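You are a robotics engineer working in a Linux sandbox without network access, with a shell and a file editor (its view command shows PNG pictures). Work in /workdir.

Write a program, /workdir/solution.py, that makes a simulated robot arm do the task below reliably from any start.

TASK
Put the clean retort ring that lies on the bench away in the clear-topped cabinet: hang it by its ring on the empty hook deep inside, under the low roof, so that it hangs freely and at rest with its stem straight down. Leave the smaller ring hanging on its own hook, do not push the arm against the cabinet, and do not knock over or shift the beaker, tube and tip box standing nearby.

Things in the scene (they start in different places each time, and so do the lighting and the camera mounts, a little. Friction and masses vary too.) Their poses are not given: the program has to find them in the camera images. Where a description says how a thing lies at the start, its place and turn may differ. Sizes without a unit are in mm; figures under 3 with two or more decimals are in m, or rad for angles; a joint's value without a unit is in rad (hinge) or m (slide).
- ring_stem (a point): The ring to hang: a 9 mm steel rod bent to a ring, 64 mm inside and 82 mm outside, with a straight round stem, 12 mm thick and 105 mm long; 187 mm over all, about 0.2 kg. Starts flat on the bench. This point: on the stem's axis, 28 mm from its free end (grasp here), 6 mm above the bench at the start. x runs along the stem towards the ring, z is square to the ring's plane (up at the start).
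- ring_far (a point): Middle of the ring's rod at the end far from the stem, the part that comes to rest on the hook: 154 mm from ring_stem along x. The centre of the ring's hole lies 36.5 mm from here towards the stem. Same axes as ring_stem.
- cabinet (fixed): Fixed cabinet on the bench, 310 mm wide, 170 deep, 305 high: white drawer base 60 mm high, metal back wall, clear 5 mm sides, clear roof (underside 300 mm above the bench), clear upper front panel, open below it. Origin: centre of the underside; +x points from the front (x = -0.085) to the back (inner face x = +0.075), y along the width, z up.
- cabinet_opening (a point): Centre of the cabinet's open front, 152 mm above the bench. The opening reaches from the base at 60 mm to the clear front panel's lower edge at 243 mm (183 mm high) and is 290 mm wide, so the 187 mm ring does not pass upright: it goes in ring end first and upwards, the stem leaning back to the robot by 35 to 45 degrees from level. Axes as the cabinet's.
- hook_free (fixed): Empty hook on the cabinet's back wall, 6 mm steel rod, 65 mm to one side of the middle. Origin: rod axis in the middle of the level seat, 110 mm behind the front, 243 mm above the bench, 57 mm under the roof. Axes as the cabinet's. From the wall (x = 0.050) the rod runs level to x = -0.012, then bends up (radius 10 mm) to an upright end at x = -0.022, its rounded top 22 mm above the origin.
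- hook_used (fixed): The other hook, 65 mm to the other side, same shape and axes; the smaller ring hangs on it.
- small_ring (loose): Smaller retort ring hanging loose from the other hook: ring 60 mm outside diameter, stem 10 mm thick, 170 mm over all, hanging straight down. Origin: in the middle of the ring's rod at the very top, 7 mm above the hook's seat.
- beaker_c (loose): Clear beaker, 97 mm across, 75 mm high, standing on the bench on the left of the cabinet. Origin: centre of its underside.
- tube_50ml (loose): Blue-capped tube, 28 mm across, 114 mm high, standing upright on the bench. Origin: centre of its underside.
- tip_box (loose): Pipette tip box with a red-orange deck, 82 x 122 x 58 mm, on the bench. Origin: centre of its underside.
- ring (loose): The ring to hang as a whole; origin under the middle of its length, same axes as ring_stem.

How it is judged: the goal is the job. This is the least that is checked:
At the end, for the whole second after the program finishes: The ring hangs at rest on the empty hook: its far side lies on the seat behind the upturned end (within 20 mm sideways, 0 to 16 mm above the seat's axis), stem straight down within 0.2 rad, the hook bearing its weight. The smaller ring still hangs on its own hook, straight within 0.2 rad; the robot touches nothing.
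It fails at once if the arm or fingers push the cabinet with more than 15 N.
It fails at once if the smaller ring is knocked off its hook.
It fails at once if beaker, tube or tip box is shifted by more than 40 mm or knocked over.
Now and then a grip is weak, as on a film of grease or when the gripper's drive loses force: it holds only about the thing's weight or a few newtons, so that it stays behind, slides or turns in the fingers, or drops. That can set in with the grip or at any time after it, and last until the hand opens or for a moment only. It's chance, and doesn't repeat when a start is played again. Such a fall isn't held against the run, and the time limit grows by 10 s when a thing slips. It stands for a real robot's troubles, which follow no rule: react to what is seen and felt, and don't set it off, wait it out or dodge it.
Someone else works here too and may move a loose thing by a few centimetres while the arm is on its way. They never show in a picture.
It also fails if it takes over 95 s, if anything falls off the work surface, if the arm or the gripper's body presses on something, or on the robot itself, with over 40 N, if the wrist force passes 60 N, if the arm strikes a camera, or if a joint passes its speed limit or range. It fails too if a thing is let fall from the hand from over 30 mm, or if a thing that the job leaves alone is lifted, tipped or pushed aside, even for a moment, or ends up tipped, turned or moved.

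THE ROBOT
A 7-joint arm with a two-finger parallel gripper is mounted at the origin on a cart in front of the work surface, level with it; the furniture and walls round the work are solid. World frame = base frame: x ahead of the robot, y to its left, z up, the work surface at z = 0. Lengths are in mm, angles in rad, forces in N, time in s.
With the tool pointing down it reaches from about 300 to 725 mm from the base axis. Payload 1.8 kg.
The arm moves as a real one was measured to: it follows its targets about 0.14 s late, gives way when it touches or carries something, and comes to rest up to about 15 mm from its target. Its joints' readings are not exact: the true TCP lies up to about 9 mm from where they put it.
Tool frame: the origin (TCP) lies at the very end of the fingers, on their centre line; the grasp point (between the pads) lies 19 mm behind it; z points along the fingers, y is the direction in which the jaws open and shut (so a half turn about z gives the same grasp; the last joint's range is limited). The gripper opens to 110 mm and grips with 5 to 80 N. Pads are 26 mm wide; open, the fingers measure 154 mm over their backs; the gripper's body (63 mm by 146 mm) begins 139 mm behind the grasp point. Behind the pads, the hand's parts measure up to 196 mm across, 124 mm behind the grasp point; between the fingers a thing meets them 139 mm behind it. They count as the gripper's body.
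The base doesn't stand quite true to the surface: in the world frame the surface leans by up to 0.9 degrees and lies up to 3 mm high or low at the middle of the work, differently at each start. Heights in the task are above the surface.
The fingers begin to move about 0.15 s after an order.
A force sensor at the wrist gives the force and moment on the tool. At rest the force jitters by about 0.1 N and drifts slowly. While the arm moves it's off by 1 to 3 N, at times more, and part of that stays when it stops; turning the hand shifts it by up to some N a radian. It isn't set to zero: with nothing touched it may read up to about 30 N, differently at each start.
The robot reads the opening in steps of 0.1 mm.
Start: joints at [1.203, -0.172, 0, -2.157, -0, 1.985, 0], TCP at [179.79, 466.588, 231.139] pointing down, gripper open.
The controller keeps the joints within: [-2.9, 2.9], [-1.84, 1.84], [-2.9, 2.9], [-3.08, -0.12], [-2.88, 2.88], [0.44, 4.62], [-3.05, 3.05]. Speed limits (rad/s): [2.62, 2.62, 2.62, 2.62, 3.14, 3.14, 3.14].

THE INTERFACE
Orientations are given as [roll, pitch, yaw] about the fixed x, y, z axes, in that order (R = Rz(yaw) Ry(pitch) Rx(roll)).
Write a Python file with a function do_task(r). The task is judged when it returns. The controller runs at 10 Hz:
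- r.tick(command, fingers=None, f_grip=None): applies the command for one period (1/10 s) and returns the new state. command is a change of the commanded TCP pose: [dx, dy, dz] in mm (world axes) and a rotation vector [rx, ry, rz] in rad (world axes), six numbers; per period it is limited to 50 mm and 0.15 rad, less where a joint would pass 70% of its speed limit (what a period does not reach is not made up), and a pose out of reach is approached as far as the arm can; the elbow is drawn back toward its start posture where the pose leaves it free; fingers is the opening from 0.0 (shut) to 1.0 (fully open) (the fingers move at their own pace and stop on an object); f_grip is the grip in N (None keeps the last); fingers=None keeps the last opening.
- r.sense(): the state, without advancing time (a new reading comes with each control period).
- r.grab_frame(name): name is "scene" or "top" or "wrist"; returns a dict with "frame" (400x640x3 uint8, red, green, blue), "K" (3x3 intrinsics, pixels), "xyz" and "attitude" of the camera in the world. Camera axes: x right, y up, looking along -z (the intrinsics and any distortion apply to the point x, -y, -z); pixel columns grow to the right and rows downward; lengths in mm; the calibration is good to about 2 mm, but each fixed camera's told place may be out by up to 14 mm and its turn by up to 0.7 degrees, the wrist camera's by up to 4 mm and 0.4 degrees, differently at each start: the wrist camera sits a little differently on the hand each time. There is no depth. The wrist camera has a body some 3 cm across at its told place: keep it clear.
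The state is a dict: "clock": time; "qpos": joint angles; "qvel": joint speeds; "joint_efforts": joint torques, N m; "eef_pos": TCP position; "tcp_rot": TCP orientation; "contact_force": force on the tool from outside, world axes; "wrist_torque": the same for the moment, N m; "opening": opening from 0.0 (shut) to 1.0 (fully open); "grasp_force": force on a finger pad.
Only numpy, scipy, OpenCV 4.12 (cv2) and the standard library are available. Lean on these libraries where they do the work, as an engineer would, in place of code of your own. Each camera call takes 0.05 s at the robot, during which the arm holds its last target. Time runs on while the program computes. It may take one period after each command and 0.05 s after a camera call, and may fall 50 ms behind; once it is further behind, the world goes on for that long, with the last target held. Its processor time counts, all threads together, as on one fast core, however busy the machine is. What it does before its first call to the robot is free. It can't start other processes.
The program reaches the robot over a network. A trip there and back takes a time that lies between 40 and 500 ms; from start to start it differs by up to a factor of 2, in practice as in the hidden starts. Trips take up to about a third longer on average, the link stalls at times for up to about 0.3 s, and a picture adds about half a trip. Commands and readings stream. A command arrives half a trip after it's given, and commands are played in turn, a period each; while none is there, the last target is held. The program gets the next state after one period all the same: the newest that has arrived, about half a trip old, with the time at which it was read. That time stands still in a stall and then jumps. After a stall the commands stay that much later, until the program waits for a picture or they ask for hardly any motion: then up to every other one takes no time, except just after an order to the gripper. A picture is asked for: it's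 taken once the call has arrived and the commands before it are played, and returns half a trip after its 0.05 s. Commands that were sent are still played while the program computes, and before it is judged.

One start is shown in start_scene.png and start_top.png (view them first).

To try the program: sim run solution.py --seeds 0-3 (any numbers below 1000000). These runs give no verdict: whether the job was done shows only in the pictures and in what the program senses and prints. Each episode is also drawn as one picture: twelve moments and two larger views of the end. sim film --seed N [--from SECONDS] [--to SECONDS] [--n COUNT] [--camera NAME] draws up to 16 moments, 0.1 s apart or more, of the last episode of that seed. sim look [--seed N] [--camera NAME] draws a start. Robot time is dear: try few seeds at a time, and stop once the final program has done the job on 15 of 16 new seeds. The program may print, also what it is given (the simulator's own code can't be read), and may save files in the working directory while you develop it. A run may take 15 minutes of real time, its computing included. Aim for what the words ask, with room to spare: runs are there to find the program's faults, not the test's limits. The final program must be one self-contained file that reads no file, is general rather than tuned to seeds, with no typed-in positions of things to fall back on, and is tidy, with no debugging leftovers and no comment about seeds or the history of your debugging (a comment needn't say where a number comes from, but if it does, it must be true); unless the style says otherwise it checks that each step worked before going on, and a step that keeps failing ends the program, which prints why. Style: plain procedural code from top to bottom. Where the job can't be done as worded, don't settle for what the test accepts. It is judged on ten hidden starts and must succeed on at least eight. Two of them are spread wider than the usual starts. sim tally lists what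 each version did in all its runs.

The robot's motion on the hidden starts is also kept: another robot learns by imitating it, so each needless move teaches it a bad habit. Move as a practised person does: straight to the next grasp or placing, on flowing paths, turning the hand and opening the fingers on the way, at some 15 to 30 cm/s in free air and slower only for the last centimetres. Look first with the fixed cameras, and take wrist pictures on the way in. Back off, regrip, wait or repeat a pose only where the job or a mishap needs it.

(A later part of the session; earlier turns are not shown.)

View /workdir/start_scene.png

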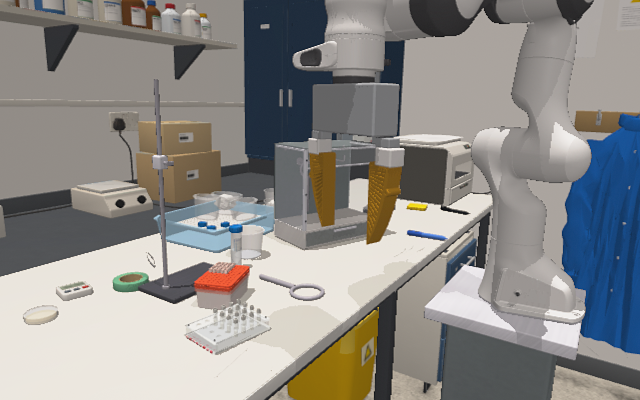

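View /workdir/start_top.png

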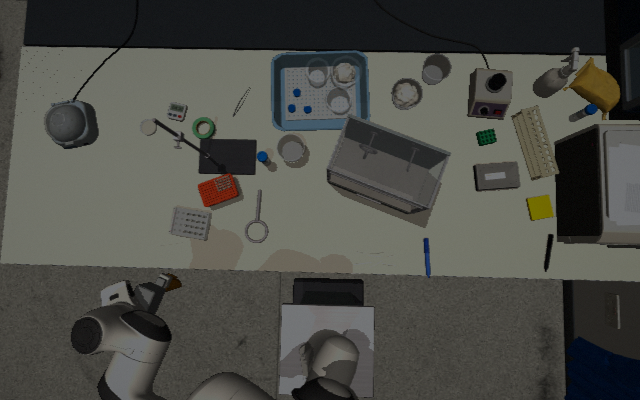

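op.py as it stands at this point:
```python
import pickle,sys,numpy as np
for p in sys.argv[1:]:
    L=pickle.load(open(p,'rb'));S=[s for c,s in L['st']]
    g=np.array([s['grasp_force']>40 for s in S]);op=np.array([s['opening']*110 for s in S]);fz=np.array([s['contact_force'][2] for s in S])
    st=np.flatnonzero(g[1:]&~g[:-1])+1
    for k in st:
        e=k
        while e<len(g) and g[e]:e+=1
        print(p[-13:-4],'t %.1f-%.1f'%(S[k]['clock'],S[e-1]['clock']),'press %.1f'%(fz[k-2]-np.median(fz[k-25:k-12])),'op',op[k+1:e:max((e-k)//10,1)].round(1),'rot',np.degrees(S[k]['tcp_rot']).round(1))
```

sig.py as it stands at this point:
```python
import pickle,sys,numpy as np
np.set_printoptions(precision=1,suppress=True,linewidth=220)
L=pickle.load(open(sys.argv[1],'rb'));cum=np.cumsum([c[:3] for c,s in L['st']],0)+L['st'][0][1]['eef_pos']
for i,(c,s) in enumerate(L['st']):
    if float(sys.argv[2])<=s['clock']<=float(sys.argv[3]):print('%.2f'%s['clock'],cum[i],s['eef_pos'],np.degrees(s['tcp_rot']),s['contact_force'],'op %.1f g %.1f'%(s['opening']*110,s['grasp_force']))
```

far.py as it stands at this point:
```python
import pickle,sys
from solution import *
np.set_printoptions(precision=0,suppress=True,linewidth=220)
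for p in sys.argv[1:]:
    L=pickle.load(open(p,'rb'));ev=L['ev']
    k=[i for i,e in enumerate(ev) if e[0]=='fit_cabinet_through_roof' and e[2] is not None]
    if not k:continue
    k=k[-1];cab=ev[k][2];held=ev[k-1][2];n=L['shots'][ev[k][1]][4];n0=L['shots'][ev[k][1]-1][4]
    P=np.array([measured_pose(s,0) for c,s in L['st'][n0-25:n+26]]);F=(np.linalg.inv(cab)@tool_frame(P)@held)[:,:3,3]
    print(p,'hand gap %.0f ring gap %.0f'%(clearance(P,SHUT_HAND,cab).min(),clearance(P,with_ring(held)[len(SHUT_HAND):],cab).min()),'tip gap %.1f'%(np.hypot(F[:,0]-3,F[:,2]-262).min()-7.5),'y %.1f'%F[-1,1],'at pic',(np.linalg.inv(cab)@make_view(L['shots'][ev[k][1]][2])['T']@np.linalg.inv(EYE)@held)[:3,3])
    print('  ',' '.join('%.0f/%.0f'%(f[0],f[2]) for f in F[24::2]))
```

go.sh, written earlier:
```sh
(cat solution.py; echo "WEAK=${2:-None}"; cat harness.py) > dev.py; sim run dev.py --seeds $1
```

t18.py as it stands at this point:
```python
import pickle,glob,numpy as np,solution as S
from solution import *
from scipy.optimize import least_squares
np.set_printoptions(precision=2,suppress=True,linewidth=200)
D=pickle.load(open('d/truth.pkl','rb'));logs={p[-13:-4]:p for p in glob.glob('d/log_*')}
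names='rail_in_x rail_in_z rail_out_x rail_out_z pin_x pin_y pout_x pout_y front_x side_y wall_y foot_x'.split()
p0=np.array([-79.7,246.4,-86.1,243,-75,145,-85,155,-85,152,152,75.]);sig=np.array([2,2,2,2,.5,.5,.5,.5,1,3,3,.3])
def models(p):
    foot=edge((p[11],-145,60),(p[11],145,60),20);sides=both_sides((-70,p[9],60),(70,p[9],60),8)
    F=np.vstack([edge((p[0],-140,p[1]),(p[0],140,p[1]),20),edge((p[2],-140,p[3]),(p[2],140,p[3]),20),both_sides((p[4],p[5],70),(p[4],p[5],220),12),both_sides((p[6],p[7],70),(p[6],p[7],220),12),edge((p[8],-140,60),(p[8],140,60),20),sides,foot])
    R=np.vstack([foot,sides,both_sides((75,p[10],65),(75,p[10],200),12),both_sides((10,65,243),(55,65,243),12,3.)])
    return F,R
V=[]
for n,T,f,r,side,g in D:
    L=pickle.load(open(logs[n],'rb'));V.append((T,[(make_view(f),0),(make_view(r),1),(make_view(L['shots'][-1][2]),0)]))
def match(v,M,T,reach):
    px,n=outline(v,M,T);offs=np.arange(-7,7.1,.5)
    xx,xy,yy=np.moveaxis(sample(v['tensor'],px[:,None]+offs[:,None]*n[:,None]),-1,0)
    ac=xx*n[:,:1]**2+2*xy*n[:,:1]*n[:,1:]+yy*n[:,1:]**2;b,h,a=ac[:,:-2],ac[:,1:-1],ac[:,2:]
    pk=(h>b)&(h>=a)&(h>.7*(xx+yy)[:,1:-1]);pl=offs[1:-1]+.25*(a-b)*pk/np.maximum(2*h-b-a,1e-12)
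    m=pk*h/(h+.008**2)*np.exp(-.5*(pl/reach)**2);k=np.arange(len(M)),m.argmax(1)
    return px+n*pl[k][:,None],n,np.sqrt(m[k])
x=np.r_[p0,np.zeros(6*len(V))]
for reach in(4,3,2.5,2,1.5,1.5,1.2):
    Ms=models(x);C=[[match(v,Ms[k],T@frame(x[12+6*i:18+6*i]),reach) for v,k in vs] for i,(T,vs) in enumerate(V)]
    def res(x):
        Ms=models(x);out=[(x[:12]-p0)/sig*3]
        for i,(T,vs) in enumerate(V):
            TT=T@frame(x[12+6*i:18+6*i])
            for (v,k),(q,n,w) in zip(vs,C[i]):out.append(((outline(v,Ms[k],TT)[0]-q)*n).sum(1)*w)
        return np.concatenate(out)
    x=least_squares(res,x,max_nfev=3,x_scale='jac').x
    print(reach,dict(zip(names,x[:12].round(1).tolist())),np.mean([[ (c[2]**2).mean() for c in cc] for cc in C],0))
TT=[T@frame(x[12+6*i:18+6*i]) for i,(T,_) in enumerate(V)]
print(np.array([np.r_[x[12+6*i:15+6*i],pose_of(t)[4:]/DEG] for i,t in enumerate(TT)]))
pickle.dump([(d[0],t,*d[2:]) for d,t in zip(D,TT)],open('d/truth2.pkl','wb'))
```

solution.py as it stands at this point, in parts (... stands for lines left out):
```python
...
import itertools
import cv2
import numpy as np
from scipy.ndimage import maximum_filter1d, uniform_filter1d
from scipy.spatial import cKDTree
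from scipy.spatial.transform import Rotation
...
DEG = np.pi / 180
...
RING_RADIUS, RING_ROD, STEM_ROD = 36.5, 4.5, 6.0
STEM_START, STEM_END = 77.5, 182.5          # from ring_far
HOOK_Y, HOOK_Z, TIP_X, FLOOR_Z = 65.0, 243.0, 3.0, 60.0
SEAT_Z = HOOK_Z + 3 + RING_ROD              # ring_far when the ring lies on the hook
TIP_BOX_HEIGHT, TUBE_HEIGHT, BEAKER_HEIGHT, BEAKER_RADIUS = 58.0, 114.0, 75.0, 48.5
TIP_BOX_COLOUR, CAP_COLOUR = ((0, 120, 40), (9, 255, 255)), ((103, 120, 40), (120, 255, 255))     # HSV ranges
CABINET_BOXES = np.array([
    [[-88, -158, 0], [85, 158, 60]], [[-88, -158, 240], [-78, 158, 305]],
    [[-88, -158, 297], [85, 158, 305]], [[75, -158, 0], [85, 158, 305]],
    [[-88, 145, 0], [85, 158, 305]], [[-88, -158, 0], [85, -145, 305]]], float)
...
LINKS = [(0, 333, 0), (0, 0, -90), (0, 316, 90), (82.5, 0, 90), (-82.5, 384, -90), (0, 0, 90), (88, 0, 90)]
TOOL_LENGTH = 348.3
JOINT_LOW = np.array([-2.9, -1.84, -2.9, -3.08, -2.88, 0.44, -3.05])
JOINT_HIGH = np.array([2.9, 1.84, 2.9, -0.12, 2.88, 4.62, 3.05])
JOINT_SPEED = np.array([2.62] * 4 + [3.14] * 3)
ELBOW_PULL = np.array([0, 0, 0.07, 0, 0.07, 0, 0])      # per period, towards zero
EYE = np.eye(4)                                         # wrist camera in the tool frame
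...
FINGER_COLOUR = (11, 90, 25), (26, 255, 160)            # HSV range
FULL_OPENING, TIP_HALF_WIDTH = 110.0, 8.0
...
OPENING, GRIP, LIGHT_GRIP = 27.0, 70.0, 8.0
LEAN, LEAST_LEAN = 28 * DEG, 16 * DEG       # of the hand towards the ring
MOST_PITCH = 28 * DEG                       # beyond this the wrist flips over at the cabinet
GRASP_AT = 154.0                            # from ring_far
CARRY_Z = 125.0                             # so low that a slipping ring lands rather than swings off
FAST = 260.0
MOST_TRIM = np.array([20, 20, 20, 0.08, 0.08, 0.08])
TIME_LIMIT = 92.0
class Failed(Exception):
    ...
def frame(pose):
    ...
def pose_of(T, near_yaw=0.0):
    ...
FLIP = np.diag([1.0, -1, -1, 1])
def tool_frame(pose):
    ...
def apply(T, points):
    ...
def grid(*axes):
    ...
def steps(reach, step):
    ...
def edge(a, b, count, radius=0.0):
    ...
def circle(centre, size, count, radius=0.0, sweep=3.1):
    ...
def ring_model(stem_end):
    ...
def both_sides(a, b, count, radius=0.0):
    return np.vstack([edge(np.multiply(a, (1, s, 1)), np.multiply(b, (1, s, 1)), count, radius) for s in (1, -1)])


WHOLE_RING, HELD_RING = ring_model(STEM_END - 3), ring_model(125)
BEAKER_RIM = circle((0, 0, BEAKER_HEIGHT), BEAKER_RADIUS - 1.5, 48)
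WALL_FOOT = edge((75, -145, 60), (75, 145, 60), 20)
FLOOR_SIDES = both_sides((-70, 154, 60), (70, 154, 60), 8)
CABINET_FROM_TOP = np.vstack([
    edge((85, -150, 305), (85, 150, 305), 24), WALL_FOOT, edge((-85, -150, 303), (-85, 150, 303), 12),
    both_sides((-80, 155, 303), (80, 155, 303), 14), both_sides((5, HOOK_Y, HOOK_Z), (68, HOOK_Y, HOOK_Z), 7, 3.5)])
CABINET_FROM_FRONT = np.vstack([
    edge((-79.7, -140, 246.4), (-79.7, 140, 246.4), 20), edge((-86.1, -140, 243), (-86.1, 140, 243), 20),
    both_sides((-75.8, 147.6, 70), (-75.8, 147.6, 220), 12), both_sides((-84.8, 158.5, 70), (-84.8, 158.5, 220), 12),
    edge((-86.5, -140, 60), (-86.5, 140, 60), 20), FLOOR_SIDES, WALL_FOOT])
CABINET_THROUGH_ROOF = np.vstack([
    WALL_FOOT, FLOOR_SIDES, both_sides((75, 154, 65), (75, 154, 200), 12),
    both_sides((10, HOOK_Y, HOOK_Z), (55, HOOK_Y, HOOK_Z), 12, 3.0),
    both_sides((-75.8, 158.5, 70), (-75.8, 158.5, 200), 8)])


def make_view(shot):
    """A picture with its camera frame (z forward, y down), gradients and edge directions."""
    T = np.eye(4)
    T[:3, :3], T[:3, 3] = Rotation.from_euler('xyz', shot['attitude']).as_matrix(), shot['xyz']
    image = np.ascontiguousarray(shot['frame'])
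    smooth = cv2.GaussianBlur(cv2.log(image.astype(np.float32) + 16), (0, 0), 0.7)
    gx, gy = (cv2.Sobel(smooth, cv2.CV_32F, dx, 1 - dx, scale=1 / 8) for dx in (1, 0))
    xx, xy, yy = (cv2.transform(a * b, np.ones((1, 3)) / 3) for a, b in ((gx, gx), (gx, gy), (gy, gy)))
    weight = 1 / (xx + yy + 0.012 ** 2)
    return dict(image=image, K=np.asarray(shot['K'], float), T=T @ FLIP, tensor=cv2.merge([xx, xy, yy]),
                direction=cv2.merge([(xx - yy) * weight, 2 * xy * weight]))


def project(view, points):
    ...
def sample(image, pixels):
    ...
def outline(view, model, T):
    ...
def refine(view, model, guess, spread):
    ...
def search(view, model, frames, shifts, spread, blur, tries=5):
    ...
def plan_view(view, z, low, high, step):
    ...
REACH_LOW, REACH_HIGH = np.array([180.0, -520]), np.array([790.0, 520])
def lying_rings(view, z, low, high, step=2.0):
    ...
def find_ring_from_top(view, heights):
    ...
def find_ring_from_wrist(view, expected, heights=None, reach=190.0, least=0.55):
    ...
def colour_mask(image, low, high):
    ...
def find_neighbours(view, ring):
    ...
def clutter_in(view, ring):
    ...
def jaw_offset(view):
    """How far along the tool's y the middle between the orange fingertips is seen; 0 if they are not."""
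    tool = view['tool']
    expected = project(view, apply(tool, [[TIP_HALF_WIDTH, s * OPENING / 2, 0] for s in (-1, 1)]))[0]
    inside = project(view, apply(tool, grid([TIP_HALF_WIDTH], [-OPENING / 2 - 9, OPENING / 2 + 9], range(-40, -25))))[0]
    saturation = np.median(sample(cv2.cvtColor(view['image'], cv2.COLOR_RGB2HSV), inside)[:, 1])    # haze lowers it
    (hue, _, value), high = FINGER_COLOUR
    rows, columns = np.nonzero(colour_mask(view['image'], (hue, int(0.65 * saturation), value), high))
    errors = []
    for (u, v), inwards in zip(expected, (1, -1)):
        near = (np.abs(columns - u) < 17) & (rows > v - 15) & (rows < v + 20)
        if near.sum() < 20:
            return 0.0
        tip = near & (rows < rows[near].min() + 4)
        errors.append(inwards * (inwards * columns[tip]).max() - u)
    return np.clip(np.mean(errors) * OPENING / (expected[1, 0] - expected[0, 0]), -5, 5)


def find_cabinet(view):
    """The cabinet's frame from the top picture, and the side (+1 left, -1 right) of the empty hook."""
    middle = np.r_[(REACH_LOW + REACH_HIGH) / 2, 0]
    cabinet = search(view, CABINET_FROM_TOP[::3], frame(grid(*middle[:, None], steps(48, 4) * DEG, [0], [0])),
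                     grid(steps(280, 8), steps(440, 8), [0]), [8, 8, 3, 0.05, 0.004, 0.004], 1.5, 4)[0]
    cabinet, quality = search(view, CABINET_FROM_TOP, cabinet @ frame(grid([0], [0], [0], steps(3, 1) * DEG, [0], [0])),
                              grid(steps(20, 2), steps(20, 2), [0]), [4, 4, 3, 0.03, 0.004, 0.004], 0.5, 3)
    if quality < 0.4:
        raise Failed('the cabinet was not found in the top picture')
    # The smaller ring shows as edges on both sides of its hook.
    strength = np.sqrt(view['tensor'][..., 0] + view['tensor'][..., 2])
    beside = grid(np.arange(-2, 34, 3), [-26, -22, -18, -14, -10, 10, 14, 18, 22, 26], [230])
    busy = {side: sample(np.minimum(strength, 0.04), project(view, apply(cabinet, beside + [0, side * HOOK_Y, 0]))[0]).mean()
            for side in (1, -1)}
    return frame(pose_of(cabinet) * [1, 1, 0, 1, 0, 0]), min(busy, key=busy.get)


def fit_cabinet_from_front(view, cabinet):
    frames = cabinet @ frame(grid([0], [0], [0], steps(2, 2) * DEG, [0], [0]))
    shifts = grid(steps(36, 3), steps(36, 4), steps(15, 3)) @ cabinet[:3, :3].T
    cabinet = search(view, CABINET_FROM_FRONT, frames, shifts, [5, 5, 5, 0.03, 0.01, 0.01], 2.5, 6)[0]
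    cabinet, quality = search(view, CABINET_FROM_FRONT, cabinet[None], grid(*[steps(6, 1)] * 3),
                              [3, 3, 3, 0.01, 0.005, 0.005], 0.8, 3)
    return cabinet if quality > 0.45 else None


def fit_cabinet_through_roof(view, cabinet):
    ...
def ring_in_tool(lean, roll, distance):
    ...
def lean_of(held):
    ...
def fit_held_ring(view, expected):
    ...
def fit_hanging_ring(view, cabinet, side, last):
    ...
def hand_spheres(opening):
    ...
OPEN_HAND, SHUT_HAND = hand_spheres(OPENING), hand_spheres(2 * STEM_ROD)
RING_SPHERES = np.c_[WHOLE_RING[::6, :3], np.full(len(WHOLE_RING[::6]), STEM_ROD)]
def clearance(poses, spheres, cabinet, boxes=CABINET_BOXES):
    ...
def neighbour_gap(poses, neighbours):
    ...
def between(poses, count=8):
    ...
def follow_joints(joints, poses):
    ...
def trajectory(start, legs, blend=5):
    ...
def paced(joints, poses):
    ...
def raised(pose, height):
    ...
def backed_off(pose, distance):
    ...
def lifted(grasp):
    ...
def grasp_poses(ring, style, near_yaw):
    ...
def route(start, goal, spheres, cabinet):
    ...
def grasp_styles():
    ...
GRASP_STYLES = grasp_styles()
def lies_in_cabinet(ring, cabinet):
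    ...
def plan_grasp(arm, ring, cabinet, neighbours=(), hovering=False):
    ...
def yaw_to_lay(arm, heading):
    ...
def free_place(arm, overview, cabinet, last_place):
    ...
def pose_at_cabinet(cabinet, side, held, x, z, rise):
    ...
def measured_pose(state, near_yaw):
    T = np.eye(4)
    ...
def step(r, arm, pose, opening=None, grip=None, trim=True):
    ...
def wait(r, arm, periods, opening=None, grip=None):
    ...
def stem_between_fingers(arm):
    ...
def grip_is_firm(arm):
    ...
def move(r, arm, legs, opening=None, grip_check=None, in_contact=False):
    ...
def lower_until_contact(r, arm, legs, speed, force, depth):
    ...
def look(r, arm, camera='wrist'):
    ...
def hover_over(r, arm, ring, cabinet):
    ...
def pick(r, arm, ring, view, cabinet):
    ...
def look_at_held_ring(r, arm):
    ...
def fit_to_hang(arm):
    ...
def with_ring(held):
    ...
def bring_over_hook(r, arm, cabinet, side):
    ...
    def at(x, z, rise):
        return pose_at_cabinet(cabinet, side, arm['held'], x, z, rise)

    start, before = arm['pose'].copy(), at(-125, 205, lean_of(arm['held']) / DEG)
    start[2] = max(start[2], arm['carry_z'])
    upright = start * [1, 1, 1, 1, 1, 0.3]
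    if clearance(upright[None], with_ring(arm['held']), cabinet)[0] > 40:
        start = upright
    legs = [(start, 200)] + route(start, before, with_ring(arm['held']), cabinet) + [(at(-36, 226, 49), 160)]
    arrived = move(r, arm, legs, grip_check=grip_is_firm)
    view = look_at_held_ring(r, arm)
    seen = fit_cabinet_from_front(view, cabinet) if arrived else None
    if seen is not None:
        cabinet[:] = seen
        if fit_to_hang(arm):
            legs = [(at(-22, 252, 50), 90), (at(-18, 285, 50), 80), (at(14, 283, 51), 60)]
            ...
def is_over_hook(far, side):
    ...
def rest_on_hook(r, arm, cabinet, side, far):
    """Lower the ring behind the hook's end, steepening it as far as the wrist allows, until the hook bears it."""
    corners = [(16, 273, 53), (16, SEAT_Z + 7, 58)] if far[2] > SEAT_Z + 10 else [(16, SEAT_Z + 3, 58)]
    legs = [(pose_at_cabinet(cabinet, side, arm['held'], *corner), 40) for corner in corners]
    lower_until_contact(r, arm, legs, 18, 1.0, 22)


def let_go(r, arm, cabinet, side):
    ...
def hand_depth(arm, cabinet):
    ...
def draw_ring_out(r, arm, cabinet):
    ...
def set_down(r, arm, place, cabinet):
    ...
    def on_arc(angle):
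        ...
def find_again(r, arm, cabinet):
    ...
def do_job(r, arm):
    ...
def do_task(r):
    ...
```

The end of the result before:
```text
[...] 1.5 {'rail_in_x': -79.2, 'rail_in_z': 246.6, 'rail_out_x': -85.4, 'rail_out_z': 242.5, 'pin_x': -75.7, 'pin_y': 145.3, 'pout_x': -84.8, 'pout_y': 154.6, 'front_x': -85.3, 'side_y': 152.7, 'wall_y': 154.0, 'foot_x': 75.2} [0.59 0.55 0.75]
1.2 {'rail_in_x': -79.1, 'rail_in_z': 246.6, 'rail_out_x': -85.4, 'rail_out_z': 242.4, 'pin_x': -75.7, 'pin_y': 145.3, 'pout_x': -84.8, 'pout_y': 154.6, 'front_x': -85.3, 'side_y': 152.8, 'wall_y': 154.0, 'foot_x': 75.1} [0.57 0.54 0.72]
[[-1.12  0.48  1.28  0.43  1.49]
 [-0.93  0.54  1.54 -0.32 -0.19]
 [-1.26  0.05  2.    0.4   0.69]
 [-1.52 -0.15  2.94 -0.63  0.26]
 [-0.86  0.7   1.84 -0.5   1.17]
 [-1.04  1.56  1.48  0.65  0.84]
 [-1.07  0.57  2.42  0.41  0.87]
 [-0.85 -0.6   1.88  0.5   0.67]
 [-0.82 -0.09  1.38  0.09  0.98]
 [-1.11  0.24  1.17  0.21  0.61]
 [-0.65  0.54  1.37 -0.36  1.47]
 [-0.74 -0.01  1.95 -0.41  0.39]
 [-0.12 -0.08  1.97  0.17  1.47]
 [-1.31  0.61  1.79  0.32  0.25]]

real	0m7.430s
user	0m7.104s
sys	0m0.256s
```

```bash
cd /workdir && export OMP_NUM_THREADS=1 OPENBLAS_NUM_THREADS=1; python3 - <<'E'
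s=open('solution.py').read()
a=s.index("FLOOR_SIDES = ");b=s.index("CABINET_FROM_TOP =")
s=s[:a]+"FLOOR_SIDES = both_sides((-70, 153, 60), (70, 153, 60), 8)\n"+s[b:]
a=s.index("CABINET_FROM_FRONT = ");b=s.index("def make_view")
s=s[:a]+'''CABINET_FROM_FRONT = np.vstack([
    edge((-79.2, -140, 246.5), (-79.2, 140, 246.5), 20), edge((-85.4, -140, 242.5), (-85.4, 140, 242.5), 20),
    both_sides((-75.6, 145.3, 70), (-75.6, 145.3, 220), 12), both_sides((-85, 154.7, 70), (-85, 154.7, 220), 12),
    edge((-85.3, -140, 60), (-85.3, 140, 60), 20), FLOOR_SIDES])
CABINET_THROUGH_ROOF = np.vstack([
    WALL_FOOT, FLOOR_SIDES, both_sides((75, 154, 65), (75, 154, 200), 12),
    both_sides((10, HOOK_Y, HOOK_Z), (55, HOOK_Y, HOOK_Z), 12, 3.0),
    both_sides((-75.6, 145.3, 70), (-75.6, 145.3, 200), 8), both_sides((-85, 154.7, 70), (-85, 154.7, 200), 8)])


'''+s[b:]
open('solution.py','w').write(s)
E
cat > t19.py <<'E'
import pickle,time,numpy as np,solution as S
from solution import *
np.set_printoptions(precision=1,suppress=True,linewidth=200)
D=pickle.load(open('d/truth2.pkl','rb'))
def A(M,second):
  def f(view,cabinet):
    frames = cabinet @ frame(grid([0], [0], [0], steps(2, 2) * DEG, [0], [0]))
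    shifts = grid(steps(36, 3), steps(36, 4), steps(15, 3)) @ cabinet[:3, :3].T
    cabinet = search(view, M, frames, shifts, [5, 5, 5, 0.03, 0.01, 0.01], 2.5, 6)[0]
    if second==0:return search(view, M, cabinet[None], grid(*[steps(6, 1)] * 3),[3, 3, 3, 0.01, 0.005, 0.005], 0.8, 3)
    level=frame(pose_of(cabinet)*[1,1,1,1,0,0])
    tilts=level@frame(grid([0],[0],[0],[0],steps(.6,.6)*DEG,np.array([-.6,0,.6,1.2,1.8])*DEG))
    return search(view, M, tilts, grid(steps(9,1.5),steps(9,1.5),steps(10,2)),[3,3,3,.01,.005,.005],1.0,8)
  return f
def err(c,T,side):
    p=[[0,65*side,260]];return (apply(np.linalg.inv(T)@c,p)-p)[0]
for name,fn in dict(a=A(CABINET_FROM_FRONT,0),foot=A(np.vstack([CABINET_FROM_FRONT,WALL_FOOT]),0),tilt=A(CABINET_FROM_FRONT,1),tiltfoot=A(np.vstack([CABINET_FROM_FRONT,WALL_FOOT]),1)).items():
    rng=np.random.default_rng(0);E=[];R=[];Q=[];tt=0
    for n,T,f,r,side,g in D:
        v=make_view(f);vr=make_view(r)
        for k in range(6):
            g=frame(pose_of(T)*[1,1,1,1,0,0]+np.r_[rng.uniform(-22,22,2),rng.uniform(-10,6),rng.uniform(-.025,.025),0,0]);t=time.time()
            c,q=fn(v,g);tt+=time.time()-t;E.append(err(c,T,side));Q.append(q);c2=fit_cabinet_through_roof(vr,c);R.append(err(c2,T,side))
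    E=np.array(E);R=np.array(R);print(name,'t %.2f'%(tt/len(E)),'minq %.2f'%min(Q),'mean',E.mean(0),'sd',E.std(0),'max',np.abs(E).max(0),np.abs(E).reshape(len(D),-1).max(1),'\n   roof',R.mean(0),R.std(0),np.abs(R).max(0))
E
python3 t19.py
```

```text
a t 0.06 minq 0.59 mean [ 0.8 -0.2 -0.6] sd [0.8 1.2 1.5] max [3.6 5.7 7.2] [0.9 3.  1.8 1.1 0.8 1.7 7.2 1.7 0.5 2.3 5.4 1.2 1.2 3. ] 
   roof [0.4 0.1 0.3] [0.5 0.2 0.5] [1.7 0.5 1.5]
foot t 0.07 minq 0.59 mean [ 1.1 -0.2 -1.2] sd [1.7 1.9 3.3] max [ 8.3  8.4 14.4] [ 0.9  3.   5.1  1.1  0.9 14.4  1.2  2.1  0.3  1.2  5.5  1.4  1.2 11. ] 
   roof [0.5 0.1 0.3] [0.7 0.8 0.6] [3.9 6.5 2.4]
tilt t 0.11 minq 0.75 mean [ 0.5 -0.2 -0.5] sd [0.9 1.1 1.3] max [1.8 2.8 3.1] [1.2 2.7 1.8 1.5 1.8 1.7 3.1 1.5 0.7 3.  0.9 1.1 0.9 1.8] 
   roof [0.4 0.1 0.4] [0.5 0.2 0.5] [1.7 0.5 1.5]
tiltfoot t 0.12 minq 0.69 mean [ 0.9 -0.1 -1.1] sd [1.7 1.7 2.5] max [5.4 3.9 8.4] [1.2 2.7 4.8 1.3 1.8 4.  2.1 2.  0.2 2.2 1.7 0.9 0.9 8.4] 
   roof [0.4 0.1 0.4] [0.6 0.3 0.6] [2.4 2.4 2. ]
```

```bash
cd /workdir && export OMP_NUM_THREADS=1 OPENBLAS_NUM_THREADS=1; python3 - <<'E'
s=open('solution.py').read()
def rep(a,b):
    global s
    assert s.count(a)==1,a
    s=s.replace(a,b)
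rep("""    cabinet, quality = search(view, CABINET_FROM_FRONT, cabinet[None], grid(*[steps(6, 1)] * 3),
                              [3, 3, 3, 0.01, 0.005, 0.005], 0.8, 3)
    return cabinet if quality > 0.45""","""    tilts = frame(grid([0], [0], [0], [0], steps(0.6, 0.6) * DEG, steps(1.8, 0.6) * DEG))
    cabinet, quality = search(view, CABINET_FROM_FRONT, frame(pose_of(cabinet) * [1, 1, 1, 1, 0, 0]) @ tilts,
                              grid(steps(9, 1.5), steps(9, 1.5), steps(10, 2)), [3, 3, 3, 0.01, 0.005, 0.005], 1.0, 8)
    return cabinet if quality > 0.5""")
rep("(at(-18, 285, 50), 80), (at(14, 283, 51), 60)","(at(-18, 284, 50), 80), (at(14, 282, 51), 60)")
open('solution.py','w').write(s)
E
sed -i 's/^for name,fn in dict(.*/for name,fn in dict(sol=lambda v,g:(fit_cabinet_from_front(v,g),1)).items():/' t19.py; python3 t19.py; bash go.sh 105-108
```

```text
sol t 0.12 minq 1.00 mean [ 0.6 -0.2 -0.5] sd [0.9 1.2 1.3] max [1.8 2.8 3.1] [1.2 2.7 1.8 1.3 1.8 1.7 3.1 1.5 0.7 3.  0.9 1.1 0.9 2.6] 
   roof [0.4 0.1 0.4] [0.5 0.2 0.5] [1.7 0.5 1.5]
seed 105: ran (28.09 s, 1.32 s of it while the program computed)
  peaks (forces smoothed over 0.04 s; joint_speed as a share of its limit): {'wrist_N': 19.26, 'joint_speed': 0.49}; upsets: ['ring was moved 29 mm at 2.0 s']
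  printed:
      0.0 find_cabinet (array([ 602.64, -190.94,   -0.21]), -1) q0.82
      0.0 find_ring_from_top [376.51 292.52   6.     2.91   0.    -0.  ] 
      0.0 plan_grasp (array([28.,  0.,  0.]), (154.0, False), '') 
      2.5 find_ring_from_wrist [383.52 295.65  14.24   2.91   0.01  -0.02] q0.85
      2.5 plan_grasp (array([28.,  0.,  0.]), (154.0, False), ('gap 12', [66, 122, 83], 'jaw 5.0')) 
      4.1 find_ring_from_wrist [382.12 296.64  11.4    2.91   0.02  -0.02] q0.92
      6.5 lower_until_contact (True, 'dz -7.2') 
      8.0 fit_held_ring (array([131.,  -2., -69.]), 'lean 29 roll -0') q0.89
     12.8 fit_held_ring (array([132.,  -1., -70.]), 'lean 27 roll 2') q0.74
     12.8 fit_cabinet_from_front [ 597.63 -209.73   12.4    -0.19   -0.01    0.01] q0.88
     15.4 fit_held_ring (array([131.,  -2., -70.]), 'lean 29 roll -1') q0.77
     15.4 fit_cabinet_through_roof [ 597.23 -210.46   12.31   -0.19   -0.01    0.01] q0.69
     15.4 bring_over_hook [  5.61 -58.74 279.87] 
     18.3 lower_until_contact (True, 'dz -10.3') 
    Done: the ring hangs at rest on the hook.
    hang fits 10 none 0 last [ 24.68 -69.95 248.87   0.49   0.08   0.01]
    d/log_1799225177158921157.pkl
seed 106: ran (27.02 s, 1.72 s of it while the program computed)
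  peaks (forces smoothed over 0.04 s; joint_speed as a share of its limit): {'wrist_N': 13.76, 'joint_speed': 0.34}
  printed:
      0.0 find_cabinet (array([ 605.82, -219.34,   -0.22]), 1) q0.75
      0.0 find_ring_from_top [522.93 171.12   6.     2.12   0.    -0.  ] 
      0.0 plan_grasp (array([28.,  0.,  0.]), (154.0, False), '') 
      3.2 find_ring_from_wrist [528.25 187.03   9.71   2.12  -0.     0.03] q0.73
      3.2 plan_grasp (array([28.,  0.,  0.]), (154.0, False), ('gap 16', [118, 79], 'jaw 1.0')) 
      5.0 find_ring_from_wrist [527.23 187.65  11.82   2.13  -0.     0.  ] q0.85
      7.0 lower_until_contact (True, 'dz -6.0') 
      8.4 fit_held_ring (array([134.,  -1., -70.]), 'lean 28 roll -1') q0.88
     12.4 fit_held_ring (array([135.,  -0., -72.]), 'lean 26 roll 1') q0.78
     12.4 fit_cabinet_from_front [ 617.77 -207.59    6.22   -0.21    0.01    0.02] q0.82
     14.7 fit_held_ring (array([134.,  -0., -72.]), 'lean 26 roll -0') q0.76
     14.7 fit_cabinet_through_roof [ 617.06 -207.32    9.66   -0.2     0.02    0.02] q0.67
     14.7 bring_over_hook [  3.27  66.07 279.05] 
     17.1 lower_until_contact (True, 'dz -10.3') 
    Done: the ring hangs at rest on the hook.
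    hang fits 13 none 0 last [ 21.7   64.62 248.52   0.04  -0.     0.02]
    d/log_1799225168788673790.pkl
seed 107: ran (26.78 s, 1.45 s of it while the program computed)
  peaks (forces smoothed over 0.04 s; joint_speed as a share of its limit): {'wrist_N': 8.99, 'joint_speed': 0.45}
  printed:
      0.0 find_cabinet (array([ 602.17, -266.41,   -0.12]), -1) q0.83
      0.0 find_ring_from_top [524.86 -40.39   6.    -1.49   0.    -0.  ] 
      0.0 plan_grasp (array([20.,  0.,  0.]), (154.0, False), '') 
      3.1 find_ring_from_wrist [535.71 -22.84  -6.95  -1.52  -0.01   0.02] q0.85
      3.1 plan_grasp (array([20.,  0.,  0.]), (154.0, False), ('gap 50', [101, 62], 'jaw 2.2')) 
      5.0 find_ring_from_wrist [533.97 -22.6    3.59  -1.52   0.01  -0.01] q0.81
      7.0 lower_until_contact (True, 'dz -2.1') 
      8.5 fit_held_ring (array([146.,   1., -53.]), 'lean 21 roll -1') q0.89
     12.6 fit_held_ring (array([146.,   2., -58.]), 'lean 21 roll 3') q0.85
     12.6 fit_cabinet_from_front [ 609.97 -257.79    7.41   -0.11   -0.01    0.01] q0.91
     14.9 fit_held_ring (array([146.,   1., -56.]), 'lean 20 roll 1') q0.79
     14.9 fit_cabinet_through_roof [ 610.74 -258.37    8.86   -0.11   -0.01    0.01] q0.80
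     14.9 bring_over_hook [  4.35 -57.9  282.85] 
     17.2 lower_until_contact (True, 'dz -8.6') 
    Done: the ring hangs at rest on the hook.
    hang fits 10 none 0 last [ 28.99 -65.6  248.02  -0.12   0.01  -0.01]
    d/log_1799225164205312402.pkl
seed 108: ran (34.67 s, 1.82 s of it while the program computed)
  peaks (forces smoothed over 0.04 s; joint_speed as a share of its limit): {'wrist_N': 15.28, 'joint_speed': 0.46}; upsets: ['ring was moved 27 mm at 2.1 s']
  printed:
      0.0 find_cabinet (array([ 570.57, -278.39,   -0.25]), -1) q0.85
      0.0 find_ring_from_top [434.88 148.48   6.     2.33   0.    -0.  ] 
      0.0 plan_grasp (array([28.,  0.,  0.]), (154.0, False), '') 
      3.0 find_ring_from_wrist [427.17 141.71  10.92   2.34   0.01  -0.02] q0.85
      3.0 plan_grasp (array([28.,  0.,  0.]), (154.0, False), ('gap 50', [], 'jaw 0.7')) 
      4.5 find_ring_from_wrist [426.4  141.96   7.47   2.34   0.01  -0.05] q0.87
      6.7 lower_until_contact (True, 'dz -8.1') 
    The ring is not hung yet: it has to be gripped anew.
      9.7 find_ring_from_wrist [427.9  141.    12.33   2.36   0.    -0.02] q0.82
      9.7 find_again [427.9  141.    12.33   2.36   0.    -0.02] q0.82
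      9.7 plan_grasp (array([28.,  0.,  0.]), (154.0, False), '') 
     10.7 find_ring_from_wrist [427.94 140.95  12.02   2.36   0.01  -0.03] q0.81
     10.7 plan_grasp (array([28.,  0.,  0.]), (154.0, False), ('gap 50', [], 'jaw 0.7')) 
     12.2 find_ring_from_wrist [427.53 141.5    7.72   2.36   0.02  -0.05] q0.86
     14.5 lower_until_contact (True, 'dz -9.5') 
     15.9 fit_held_ring (array([137.,  -0., -68.]), 'lean 25 roll 1') q0.90
     20.3 fit_held_ring (array([136.,   0., -68.]), 'lean 23 roll 1') q0.74
     20.3 fit_cabinet_from_front [ 575.52 -269.92    6.08   -0.25    0.      0.02] q0.81
     22.5 fit_held_ring (array([136.,  -0., -70.]), 'lean 25 roll 0') q0.75
     22.5 fit_cabinet_through_roof [ 575.77 -269.9     7.03   -0.25    0.      0.02] q0.71
     22.5 bring_over_hook [  3.54 -61.81 285.82] 
     24.9 lower_until_contact (True, 'dz -10.4') 
    Done: the ring hangs at rest on the hook.
    hang fits 13 none 0 last [ 22.81 -66.14 248.23   0.23   0.02   0.01]
    d/log_1799225185176018931.pkl
seed 105 drawn, picture: /workdir/pics/film_33_105.png
seed 106 drawn, picture: /workdir/pics/film_33_106.png
seed 107 drawn, picture: /workdir/pics/film_33_107.png
seed 108 drawn, picture: /workdir/pics/film_33_108.png
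4 run
```

```bash
cd /workdir && export OMP_NUM_THREADS=1 OPENBLAS_NUM_THREADS=1; A=d/log_1799225177158921157.pkl; B=d/log_1799225185176018931.pkl; python3 op.py $A $B; python3 sig.py $B 6.2 8.3; python3 sig.py $B 14.2 15.9; echo; python3 sig.py $A 6.1 7.6; python3 far.py $A $B d/log_1799225168788673790.pkl d/log_1799225164205312402.pkl; cat > t20.py <<'E'
import pickle,sys,numpy as np,cv2
from solution import *
o=[]
for p in sys.argv[1:]:
    L=pickle.load(open(p,'rb'));sh=L['shots'];row=[]
    for k in (1,2,3):
        v=make_view(sh[k][2]);v['tool']=v['T']@np.linalg.inv(EYE);print(jaw_offset(v))
        w=v['image'][...,::-1].copy()
        for q in project(v,apply(v['tool'],[[TIP_HALF_WIDTH,s*OPENING/2,0] for s in(-1,1)]))[0]:cv2.circle(w,tuple(np.rint(q).astype(int)),1,(0,255,0),-1)
        row.append(cv2.resize(w[120:320,240:460],None,fx=2.5,fy=2.5))
    o.append(np.hstack(row))
cv2.imwrite('m.png',np.vstack(o))
E
python3 t20.py $A $B
```

View /workdir/m.png

```text
158921157 t 7.2-18.7 press 9.4 op [7.3 7.2 7.2 7.2 7.2 7.2 7.2 7.2 7.2 7.2 7.2] rot [179.6  28.7 166.7]
176018931 t 7.2-7.2 press 9.6 op [5.2] rot [179.5  28.6 133.8]
176018931 t 15.0-25.2 press 7.1 op [3.6 3.5 3.5 3.5 3.5 3.5 3.5 3.5 3.5 3.5 3.5] rot [179.3  28.1 134.8]
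6.25 [536.8  32.    6.8] [528.9  32.1  14.1] [-179.9   27.9  133.8] [ 4.7  3.9 -6.6] op 27.0 g 0.0
6.35 [536.8  32.    4.8] [529.2  31.9  12.3] [-179.9   27.9  133.8] [ 4.4  3.8 -6.1] op 27.0 g 0.0
6.45 [536.8  32.    2.8] [529.4  31.8  10.8] [-179.9   27.9  133.8] [ 4.1  3.9 -4.1] op 27.0 g 1.2
6.53 [536.8  32.    0.8] [529.7  31.8  10.4] [-179.9   28.   133.8] [ 2.7  3.8 -2.3] op 27.0 g 1.9
6.65 [536.8  32.   -1.2] [529.9  31.9  10.3] [180.   28.1 133.8] [ 1.8  4.1 -1.5] op 27.0 g 2.2
6.75 [536.8  32.   -3.2] [530.   31.9  10. ] [179.9  28.2 133.8] [1.1 4.1 0.1] op 27.0 g 3.1
6.85 [536.8  32.   -3.2] [530.1  31.9   9.8] [179.9  28.3 133.8] [-0.2  4.3  1.8] op 27.0 g 3.8
6.95 [536.8  32.   -3.2] [530.2  31.9   9.6] [179.8  28.4 133.8] [-1.8  4.1  3.5] op 27.0 g 4.7
7.04 [536.8  32.   -3.2] [532.2  33.2  10.4] [179.5  28.5 133.7] [ 3.5  4.9 -2.4] op 9.2 g 14.6
7.15 [536.8  32.   -3.2] [533.1  33.5  10.3] [179.5  28.6 133.8] [-2.4  4.4  7. ] op 7.2 g 71.5
7.25 [536.7  32.1  -2. ] [533.2  33.4  10.3] [179.5  28.6 133.8] [0.3 4.1 3.9] op 5.2 g 40.1
7.34 [536.4  32.4   3. ] [533.4  33.1   9.8] [179.5  28.6 133.8] [ 4.   4.3 -1.8] op 9.4 g 8.0
7.45 [535.7  33.2  12.9] [534.   32.6   8.6] [179.5  28.5 133.8] [ 3.6  3.8 -0.9] op 9.9 g 7.5
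7.53 [534.7  34.2  26.6] [534.4  32.4   8.6] [179.5  28.5 133.7] [ 3.4  3.7 -1.3] op 9.9 g 7.1
7.65 [533.7  35.2  41.2] [535.5  32.8   9.2] [179.4  28.5 133.6] [ 3.3  2.8 -3.2] op 9.8 g 6.9
7.75 [532.8  36.1  53.7] [535.8  33.5  11. ] [179.3  28.4 133.3] [ 4.7  2.5 -5.2] op 9.4 g 6.8
7.84 [532.2  36.7  62.2] [535.4  34.3  16. ] [179.6  28.2 133.2] [ 4.2  1.5 -3.5] op 6.7 g 7.0
7.92 [532.  37.  66.] [536.9  35.5  25.8] [179.7  28.2 133.1] [ 4.5  2.1 -5.4] op 1.2 g 0.0
8.05 [531.9  37.1  66.9] [540.5  39.5  43.3] [179.3  28.4 133.1] [ 4.1  3.5 -6.3] op 0.5 g 0.0
14.23 [540.   33.3   3.4] [532.3  32.8  12.2] [-179.9   27.5  135. ] [ 4.4  3.4 -6.2] op 27.0 g 0.0
14.32 [540.   33.3   1.4] [532.4  32.6  10.7] [-179.9   27.5  135. ] [ 4.2  3.4 -5.1] op 27.0 g 0.4
14.44 [540.   33.3  -0.6] [533.1  32.5   9.5] [180.   27.6 134.9] [ 3.2  3.4 -3.2] op 27.0 g 1.3
14.53 [540.   33.3  -2.6] [533.3  32.5   9. ] [179.9  27.7 134.9] [ 2.9  3.6 -2.3] op 27.0 g 1.8
14.63 [540.   33.3  -4.6] [533.4  32.5   8.7] [179.8  27.7 134.9] [ 1.8  4.1 -1.3] op 27.0 g 2.2
14.73 [540.   33.3  -4.6] [533.6  32.4   8.2] [179.8  27.8 134.8] [ 1.4  4.3 -0.4] op 27.0 g 2.9
14.82 [540.   33.3  -4.6] [533.7  32.4   7.8] [179.7  27.9 134.8] [0.3 4.7 1. ] op 27.0 g 3.5
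14.94 [540.   33.3  -4.6] [534.   32.6   7.5] [179.6  28.  134.8] [3.2 4.7 0.1] op 22.3 g 3.8
15.03 [540.   33.3  -4.6] [536.3  33.1   8.3] [179.3  28.1 134.8] [ 3.2  4.3 -1.3] op 4.5 g 69.0
15.13 [539.9  33.4  -3.3] [536.8  33.1   8.3] [179.3  28.1 134.8] [1.3 4.8 1.9] op 3.6 g 71.3
15.23 [539.6  33.7   1.6] [536.8  33.1   8.3] [179.3  28.1 134.8] [1.  4.4 1.5] op 3.6 g 71.2
15.34 [538.9  34.4  11.6] [536.8  33.1   8.3] [179.3  28.1 134.8] [1.6 4.6 0.9] op 3.6 g 71.2
15.43 [538.   35.3  25.3] [536.8  33.1   8.3] [179.3  28.1 134.8] [1.5 4.6 0.7] op 3.6 g 71.2
15.53 [537.   36.3  40.1] [536.9  33.2   8.4] [179.3  28.2 134.8] [ 1.9  4.1 -0.5] op 3.6 g 71.2
15.63 [536.1  37.2  53.4] [537.3  33.6   8.8] [179.2  28.1 134.6] [ 2.9  3.5 -3.9] op 3.5 g 71.2
15.73 [535.4  37.9  62.9] [537.4  34.2  11. ] [179.2  27.6 134.2] [ 4.   3.6 -7.7] op 3.5 g 70.2
15.82 [535.1  38.2  67.6] [537.9  34.8  16.4] [179.3  27.3 134.1] [ 5.8  3.9 -8.7] op 3.5 g 70.0

6.16 [532.8 263.2   4.5] [525.8 259.9  14.4] [-179.8   27.8  166.8] [1.1 0.9 3.2] op 27.0 g 0.0
6.23 [532.8 263.2   2.5] [525.9 259.8  13.1] [-179.8   27.8  166.8] [0.6 1.  2.7] op 27.0 g 0.0
6.32 [532.8 263.2   0.5] [526.  259.8  11.7] [-179.8   27.8  166.8] [0.6 0.6 3.8] op 27.0 g 0.8
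6.42 [532.8 263.2  -1.5] [526.5 259.9  11.1] [-179.9   27.9  166.8] [-1.   0.5  6.1] op 27.0 g 1.8
6.53 [532.8 263.2  -3.5] [526.6 259.9  11.1] [-179.9   28.1  166.8] [-1.4  0.1  6.4] op 27.0 g 1.9
6.64 [532.8 263.2  -5.5] [526.5 260.   10.7] [-179.9   28.2  166.7] [-2.  -0.3  8.4] op 27.0 g 2.8
6.72 [532.8 263.2  -5.5] [526.6 260.   10.6] [-179.9   28.2  166.7] [-2.4 -0.4  9.2] op 27.0 g 3.1
6.86 [532.8 263.2  -5.5] [526.6 260.   10.3] [-180.    28.4  166.7] [-3.6 -0.7 10.7] op 27.0 g 4.0
6.96 [532.8 263.2  -5.5] [526.6 260.   10.2] [180.   28.5 166.7] [-4.1 -1.1 12. ] op 27.0 g 4.6
7.02 [532.8 263.2  -5.5] [526.7 260.   10.1] [180.   28.5 166.7] [-4.3 -0.7 12.5] op 26.4 g 5.0
7.15 [532.8 263.2  -5.5] [528.5 262.4  10.7] [179.6  28.7 166.7] [-6.5 -2.  16. ] op 7.3 g 71.4
7.25 [532.7 263.3  -4.3] [528.5 262.4  10.7] [179.6  28.7 166.7] [-7.2 -1.9 16.8] op 7.3 g 71.4
7.36 [532.2 263.4   0.7] [528.5 262.4  10.7] [179.6  28.7 166.7] [-7.4 -2.3 17.3] op 7.3 g 71.4
7.46 [531.3 263.6  10.6] [528.5 262.4  10.7] [179.6  28.7 166.7] [-7.7 -2.3 19. ] op 7.3 g 71.5
7.56 [530.  263.9  24.3] [528.5 262.4  10.6] [179.6  28.7 166.7] [-8.3 -2.6 19.6] op 7.3 g 71.5
d/log_1799225177158921157.pkl hand gap 9 ring gap 8 tip gap 8.7 y -70.0 at pic [  6. -59. 280.]
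   -77/224 -43/217 -43/217 -40/223 -34/234 -28/248 -22/259 -16/268 -9/278 -4/283 9/279 9/279 10/279 12/277 16/273 19/267 19/260 18/255 18/252 18/250 19/248 20/247 21/247
d/log_1799225185176018931.pkl hand gap 18 ring gap 6 tip gap 1.3 y -68.6 at pic [  4. -62. 286.]
   -57/226 -48/217 -47/219 -42/225 -32/236 -22/248 -16/262 -12/275 -7/281 -2/285 6/283 6/282 7/280 9/274 11/266 12/258 13/254 13/251 14/249 15/248 16/247 17/246 17/245
d/log_1799225168788673790.pkl hand gap 14 ring gap 12 tip gap 8.1 y 62.0 at pic [  3.  66. 279.]
   -55/218 -43/213 -43/214 -39/219 -28/235 -20/248 -15/260 -11/271 -7/277 -2/279 6/278 6/277 9/278 15/275 18/267 18/259 18/255 17/252 17/249 18/247 19/246 20/246 20/245
d/log_1799225164205312402.pkl hand gap 29 ring gap 9 tip gap 1.8 y -66.0 at pic [  4. -58. 283.]
   -56/214 -44/204 -44/204 -41/209 -29/223 -19/237 -15/250 -13/265 -10/275 -4/281 7/282 7/281 8/280 10/273 12/264 13/258 15/253 15/250 15/249 16/248 17/247 17/246 16/245
5.0
5.0
4.791120824978801
0.6732293050983342
0.29887553056381616
0.2988755305638171
```

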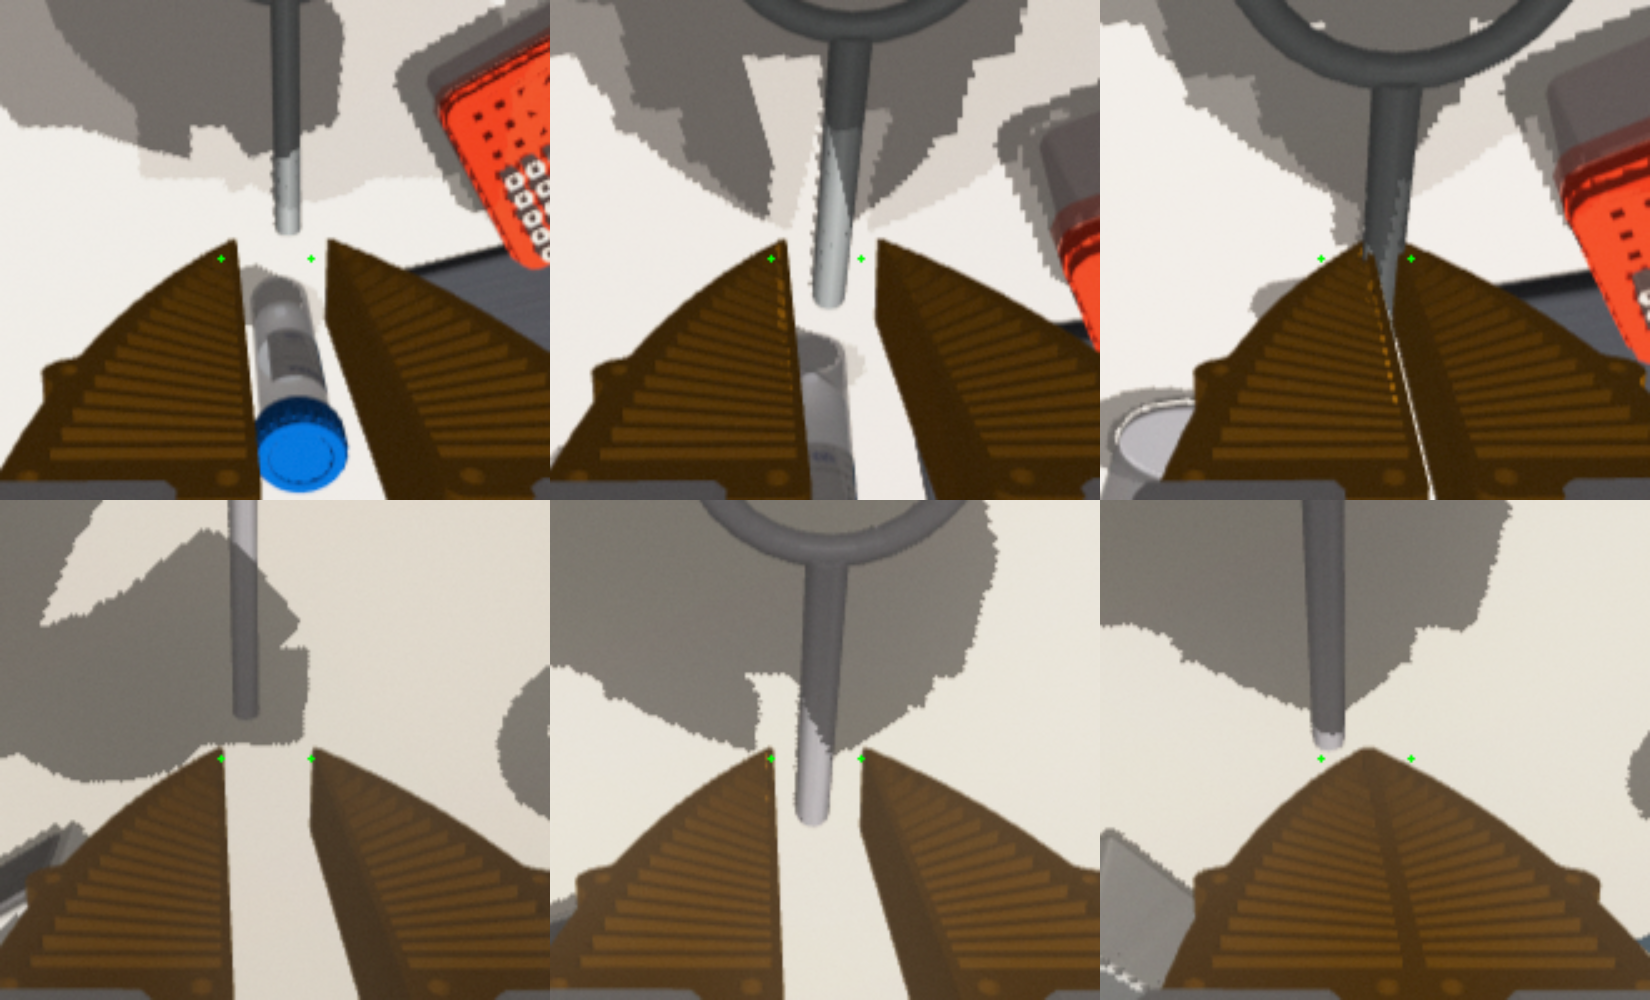

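```bash
cd /workdir && python3 - <<'E'
s=open('solution.py').read()
def rep(a,b):
    global s
    assert s.count(a)==1,a
    s=s.replace(a,b)
rep("expected[0, 0]), -5, 5)","expected[0, 0]), -7, 7)")
rep("[(16, 273, 53), (16, SEAT_Z + 7, 58)] if far[2] > SEAT_Z + 10 else [(16, SEAT_Z + 3, 58)]","[(20, 274, 53), (19, SEAT_Z + 7, 58)] if far[2] > SEAT_Z + 10 else [(18, SEAT_Z + 3, 58)]")
open('solution.py','w').write(s)
E
awk 'length>120{print FILENAME":"NR": "length": "$0}' solution.py; python3 -m pyflakes solution.py 2>&1 | head; for w in $(grep -oE '\b[A-Z][A-Z_]{2,}\b' solution.py | sort -u); do c=$(grep -ow $w solution.py | wc -l); [ $c -lt 2 ] && echo once $w; done; for w in $(grep -oP '^def \K\w+' solution.py); do c=$(grep -ow $w solution.py | wc -l); [ $c -lt 2 ] && echo once $w; done
```

```text
solution.py:332: 125:     busy = {side: sample(np.minimum(strength, 0.04), project(view, apply(cabinet, beside + [0, side * HOOK_Y, 0]))[0]).mean()
solution.py:442: 121:         joints = joints + pull + jacobian.T @ np.linalg.solve(jacobian @ jacobian.T + np.eye(6), error - jacobian @ pull)
solution.py:515: 124:     styles = list(itertools.product(np.array([28, 24, 20, 0, -18, -32]) * DEG, np.array([0, 5, -5, 10, -10, 15, -15]) * DEG,
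solution.py:700: 129:         if np.abs(apply(ring, [[-style[3], 0, 0], [0, 0, 0]]) - apply(before, [[-style[3], 0, 0], [0, 0, 0]]))[:, :2].max() < 10:
once MORPH_ELLIPSE
once MORPH_OPEN
once do_task
```

```bash
cd /workdir && python3 - <<'E'
s=open('solution.py').read()
def rep(a,b):
    global s
    assert s.count(a)==1,a
    s=s.replace(a,b)
rep("""    strength = np.sqrt(view['tensor'][..., 0] + view['tensor'][..., 2])
""","""    strength = np.minimum(np.sqrt(view['tensor'][..., 0] + view['tensor'][..., 2]), 0.04)
""")
rep("sample(np.minimum(strength, 0.04), project","sample(strength, project")
rep("""        joints = joints + pull + jacobian.T @ np.linalg.solve(jacobian @ jacobian.T + np.eye(6), error - jacobian @ pull)
""","""        error = error - jacobian @ pull
        joints = joints + pull + jacobian.T @ np.linalg.solve(jacobian @ jacobian.T + np.eye(6), error)
""")
rep("""    styles = list(itertools.product(np.array([28, 24, 20, 0, -18, -32]) * DEG, np.array([0, 5, -5, 10, -10, 15, -15]) * DEG,
                                    np.array([0, 7, -7, 14, -14]) * DEG, (GRASP_AT, 146, 166), (False, True)))
""","""    leans, rolls, twists = [28, 24, 20, 0, -18, -32], [0, 5, -5, 10, -10, 15, -15], [0, 7, -7, 14, -14]
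    styles = list(itertools.product(*map(np.radians, (leans, rolls, twists)), (GRASP_AT, 146, 166), (False, True)))
""")
rep("""        if np.abs(apply(ring, [[-style[3], 0, 0], [0, 0, 0]]) - apply(before, [[-style[3], 0, 0], [0, 0, 0]]))[:, :2].max() < 10:
""","""        ends = [[-GRASP_AT, 0, 0], [0, 0, 0]]
        if np.abs(apply(ring, ends) - apply(before, ends))[:, :2].max() < 10:
""")
open('solution.py','w').write(s)
E
cp solution.py bak2.py; sim run solution.py --seeds 200-207
```

```text
seed 200: ran (35.17 s, 1.39 s of it while the program computed)
  peaks (forces smoothed over 0.04 s; joint_speed as a share of its limit): {'wrist_N': 10.5, 'joint_speed': 0.38}
  printed:
    The ring is not hung yet: it has to be gripped anew.
    Done: the ring hangs at rest on the hook.
seed 201: ran (25.24 s, 1.27 s of it while the program computed)
  peaks (forces smoothed over 0.04 s; joint_speed as a share of its limit): {'wrist_N': 8.97, 'joint_speed': 0.45}
  printed:
    Done: the ring hangs at rest on the hook.
seed 202: ran (28.35 s, 1.39 s of it while the program computed)
  peaks (forces smoothed over 0.04 s; joint_speed as a share of its limit): {'wrist_N': 19.41, 'joint_speed': 0.47}
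  printed:
    Done: the ring hangs at rest on the hook.
seed 203: ran (27.41 s, 1.37 s of it while the program computed)
  peaks (forces smoothed over 0.04 s; joint_speed as a share of its limit): {'wrist_N': 10.21, 'joint_speed': 0.28}; upsets: ['ring was moved 23 mm at 2.4 s']
  printed:
    Done: the ring hangs at rest on the hook.
seed 204: ran (27.09 s, 1.38 s of it while the program computed)
  peaks (forces smoothed over 0.04 s; joint_speed as a share of its limit): {'wrist_N': 13.2, 'joint_speed': 0.47}
  printed:
    Done: the ring hangs at rest on the hook.
seed 205: ran (26.19 s, 1.26 s of it while the program computed)
  peaks (forces smoothed over 0.04 s; joint_speed as a share of its limit): {'wrist_N': 13.66, 'joint_speed': 0.32}; upsets: ['ring was moved 21 mm at 2.2 s']
  printed:
    Done: the ring hangs at rest on the hook.
seed 206: ran (26.03 s, 1.41 s of it while the program computed)
  peaks (forces smoothed over 0.04 s; joint_speed as a share of its limit): {'wrist_N': 15.23, 'joint_speed': 0.47}; upsets: ['ring was moved 22 mm at 2.0 s']
  printed:
    Done: the ring hangs at rest on the hook.
seed 207: ran (24.93 s, 1.16 s of it while the program computed)
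  peaks (forces smoothed over 0.04 s; joint_speed as a share of its limit): {'wrist_N': 9.12, 'joint_speed': 0.4}; upsets: ['ring was moved 16 mm at 1.5 s']
  printed:
    Done: the ring hangs at rest on the hook.
seed 200 drawn, picture: /workdir/pics/film_41_200.png
seed 201 drawn, picture: /workdir/pics/film_41_201.png
seed 202 drawn, picture: /workdir/pics/film_41_202.png
seed 203 drawn, picture: /workdir/pics/film_41_203.png
seed 204 drawn, picture: /workdir/pics/film_41_204.png
seed 205 drawn, picture: /workdir/pics/film_41_205.png
seed 206 drawn, picture: /workdir/pics/film_41_206.png
seed 207 drawn, picture: /workdir/pics/film_41_207.png
8 run
```

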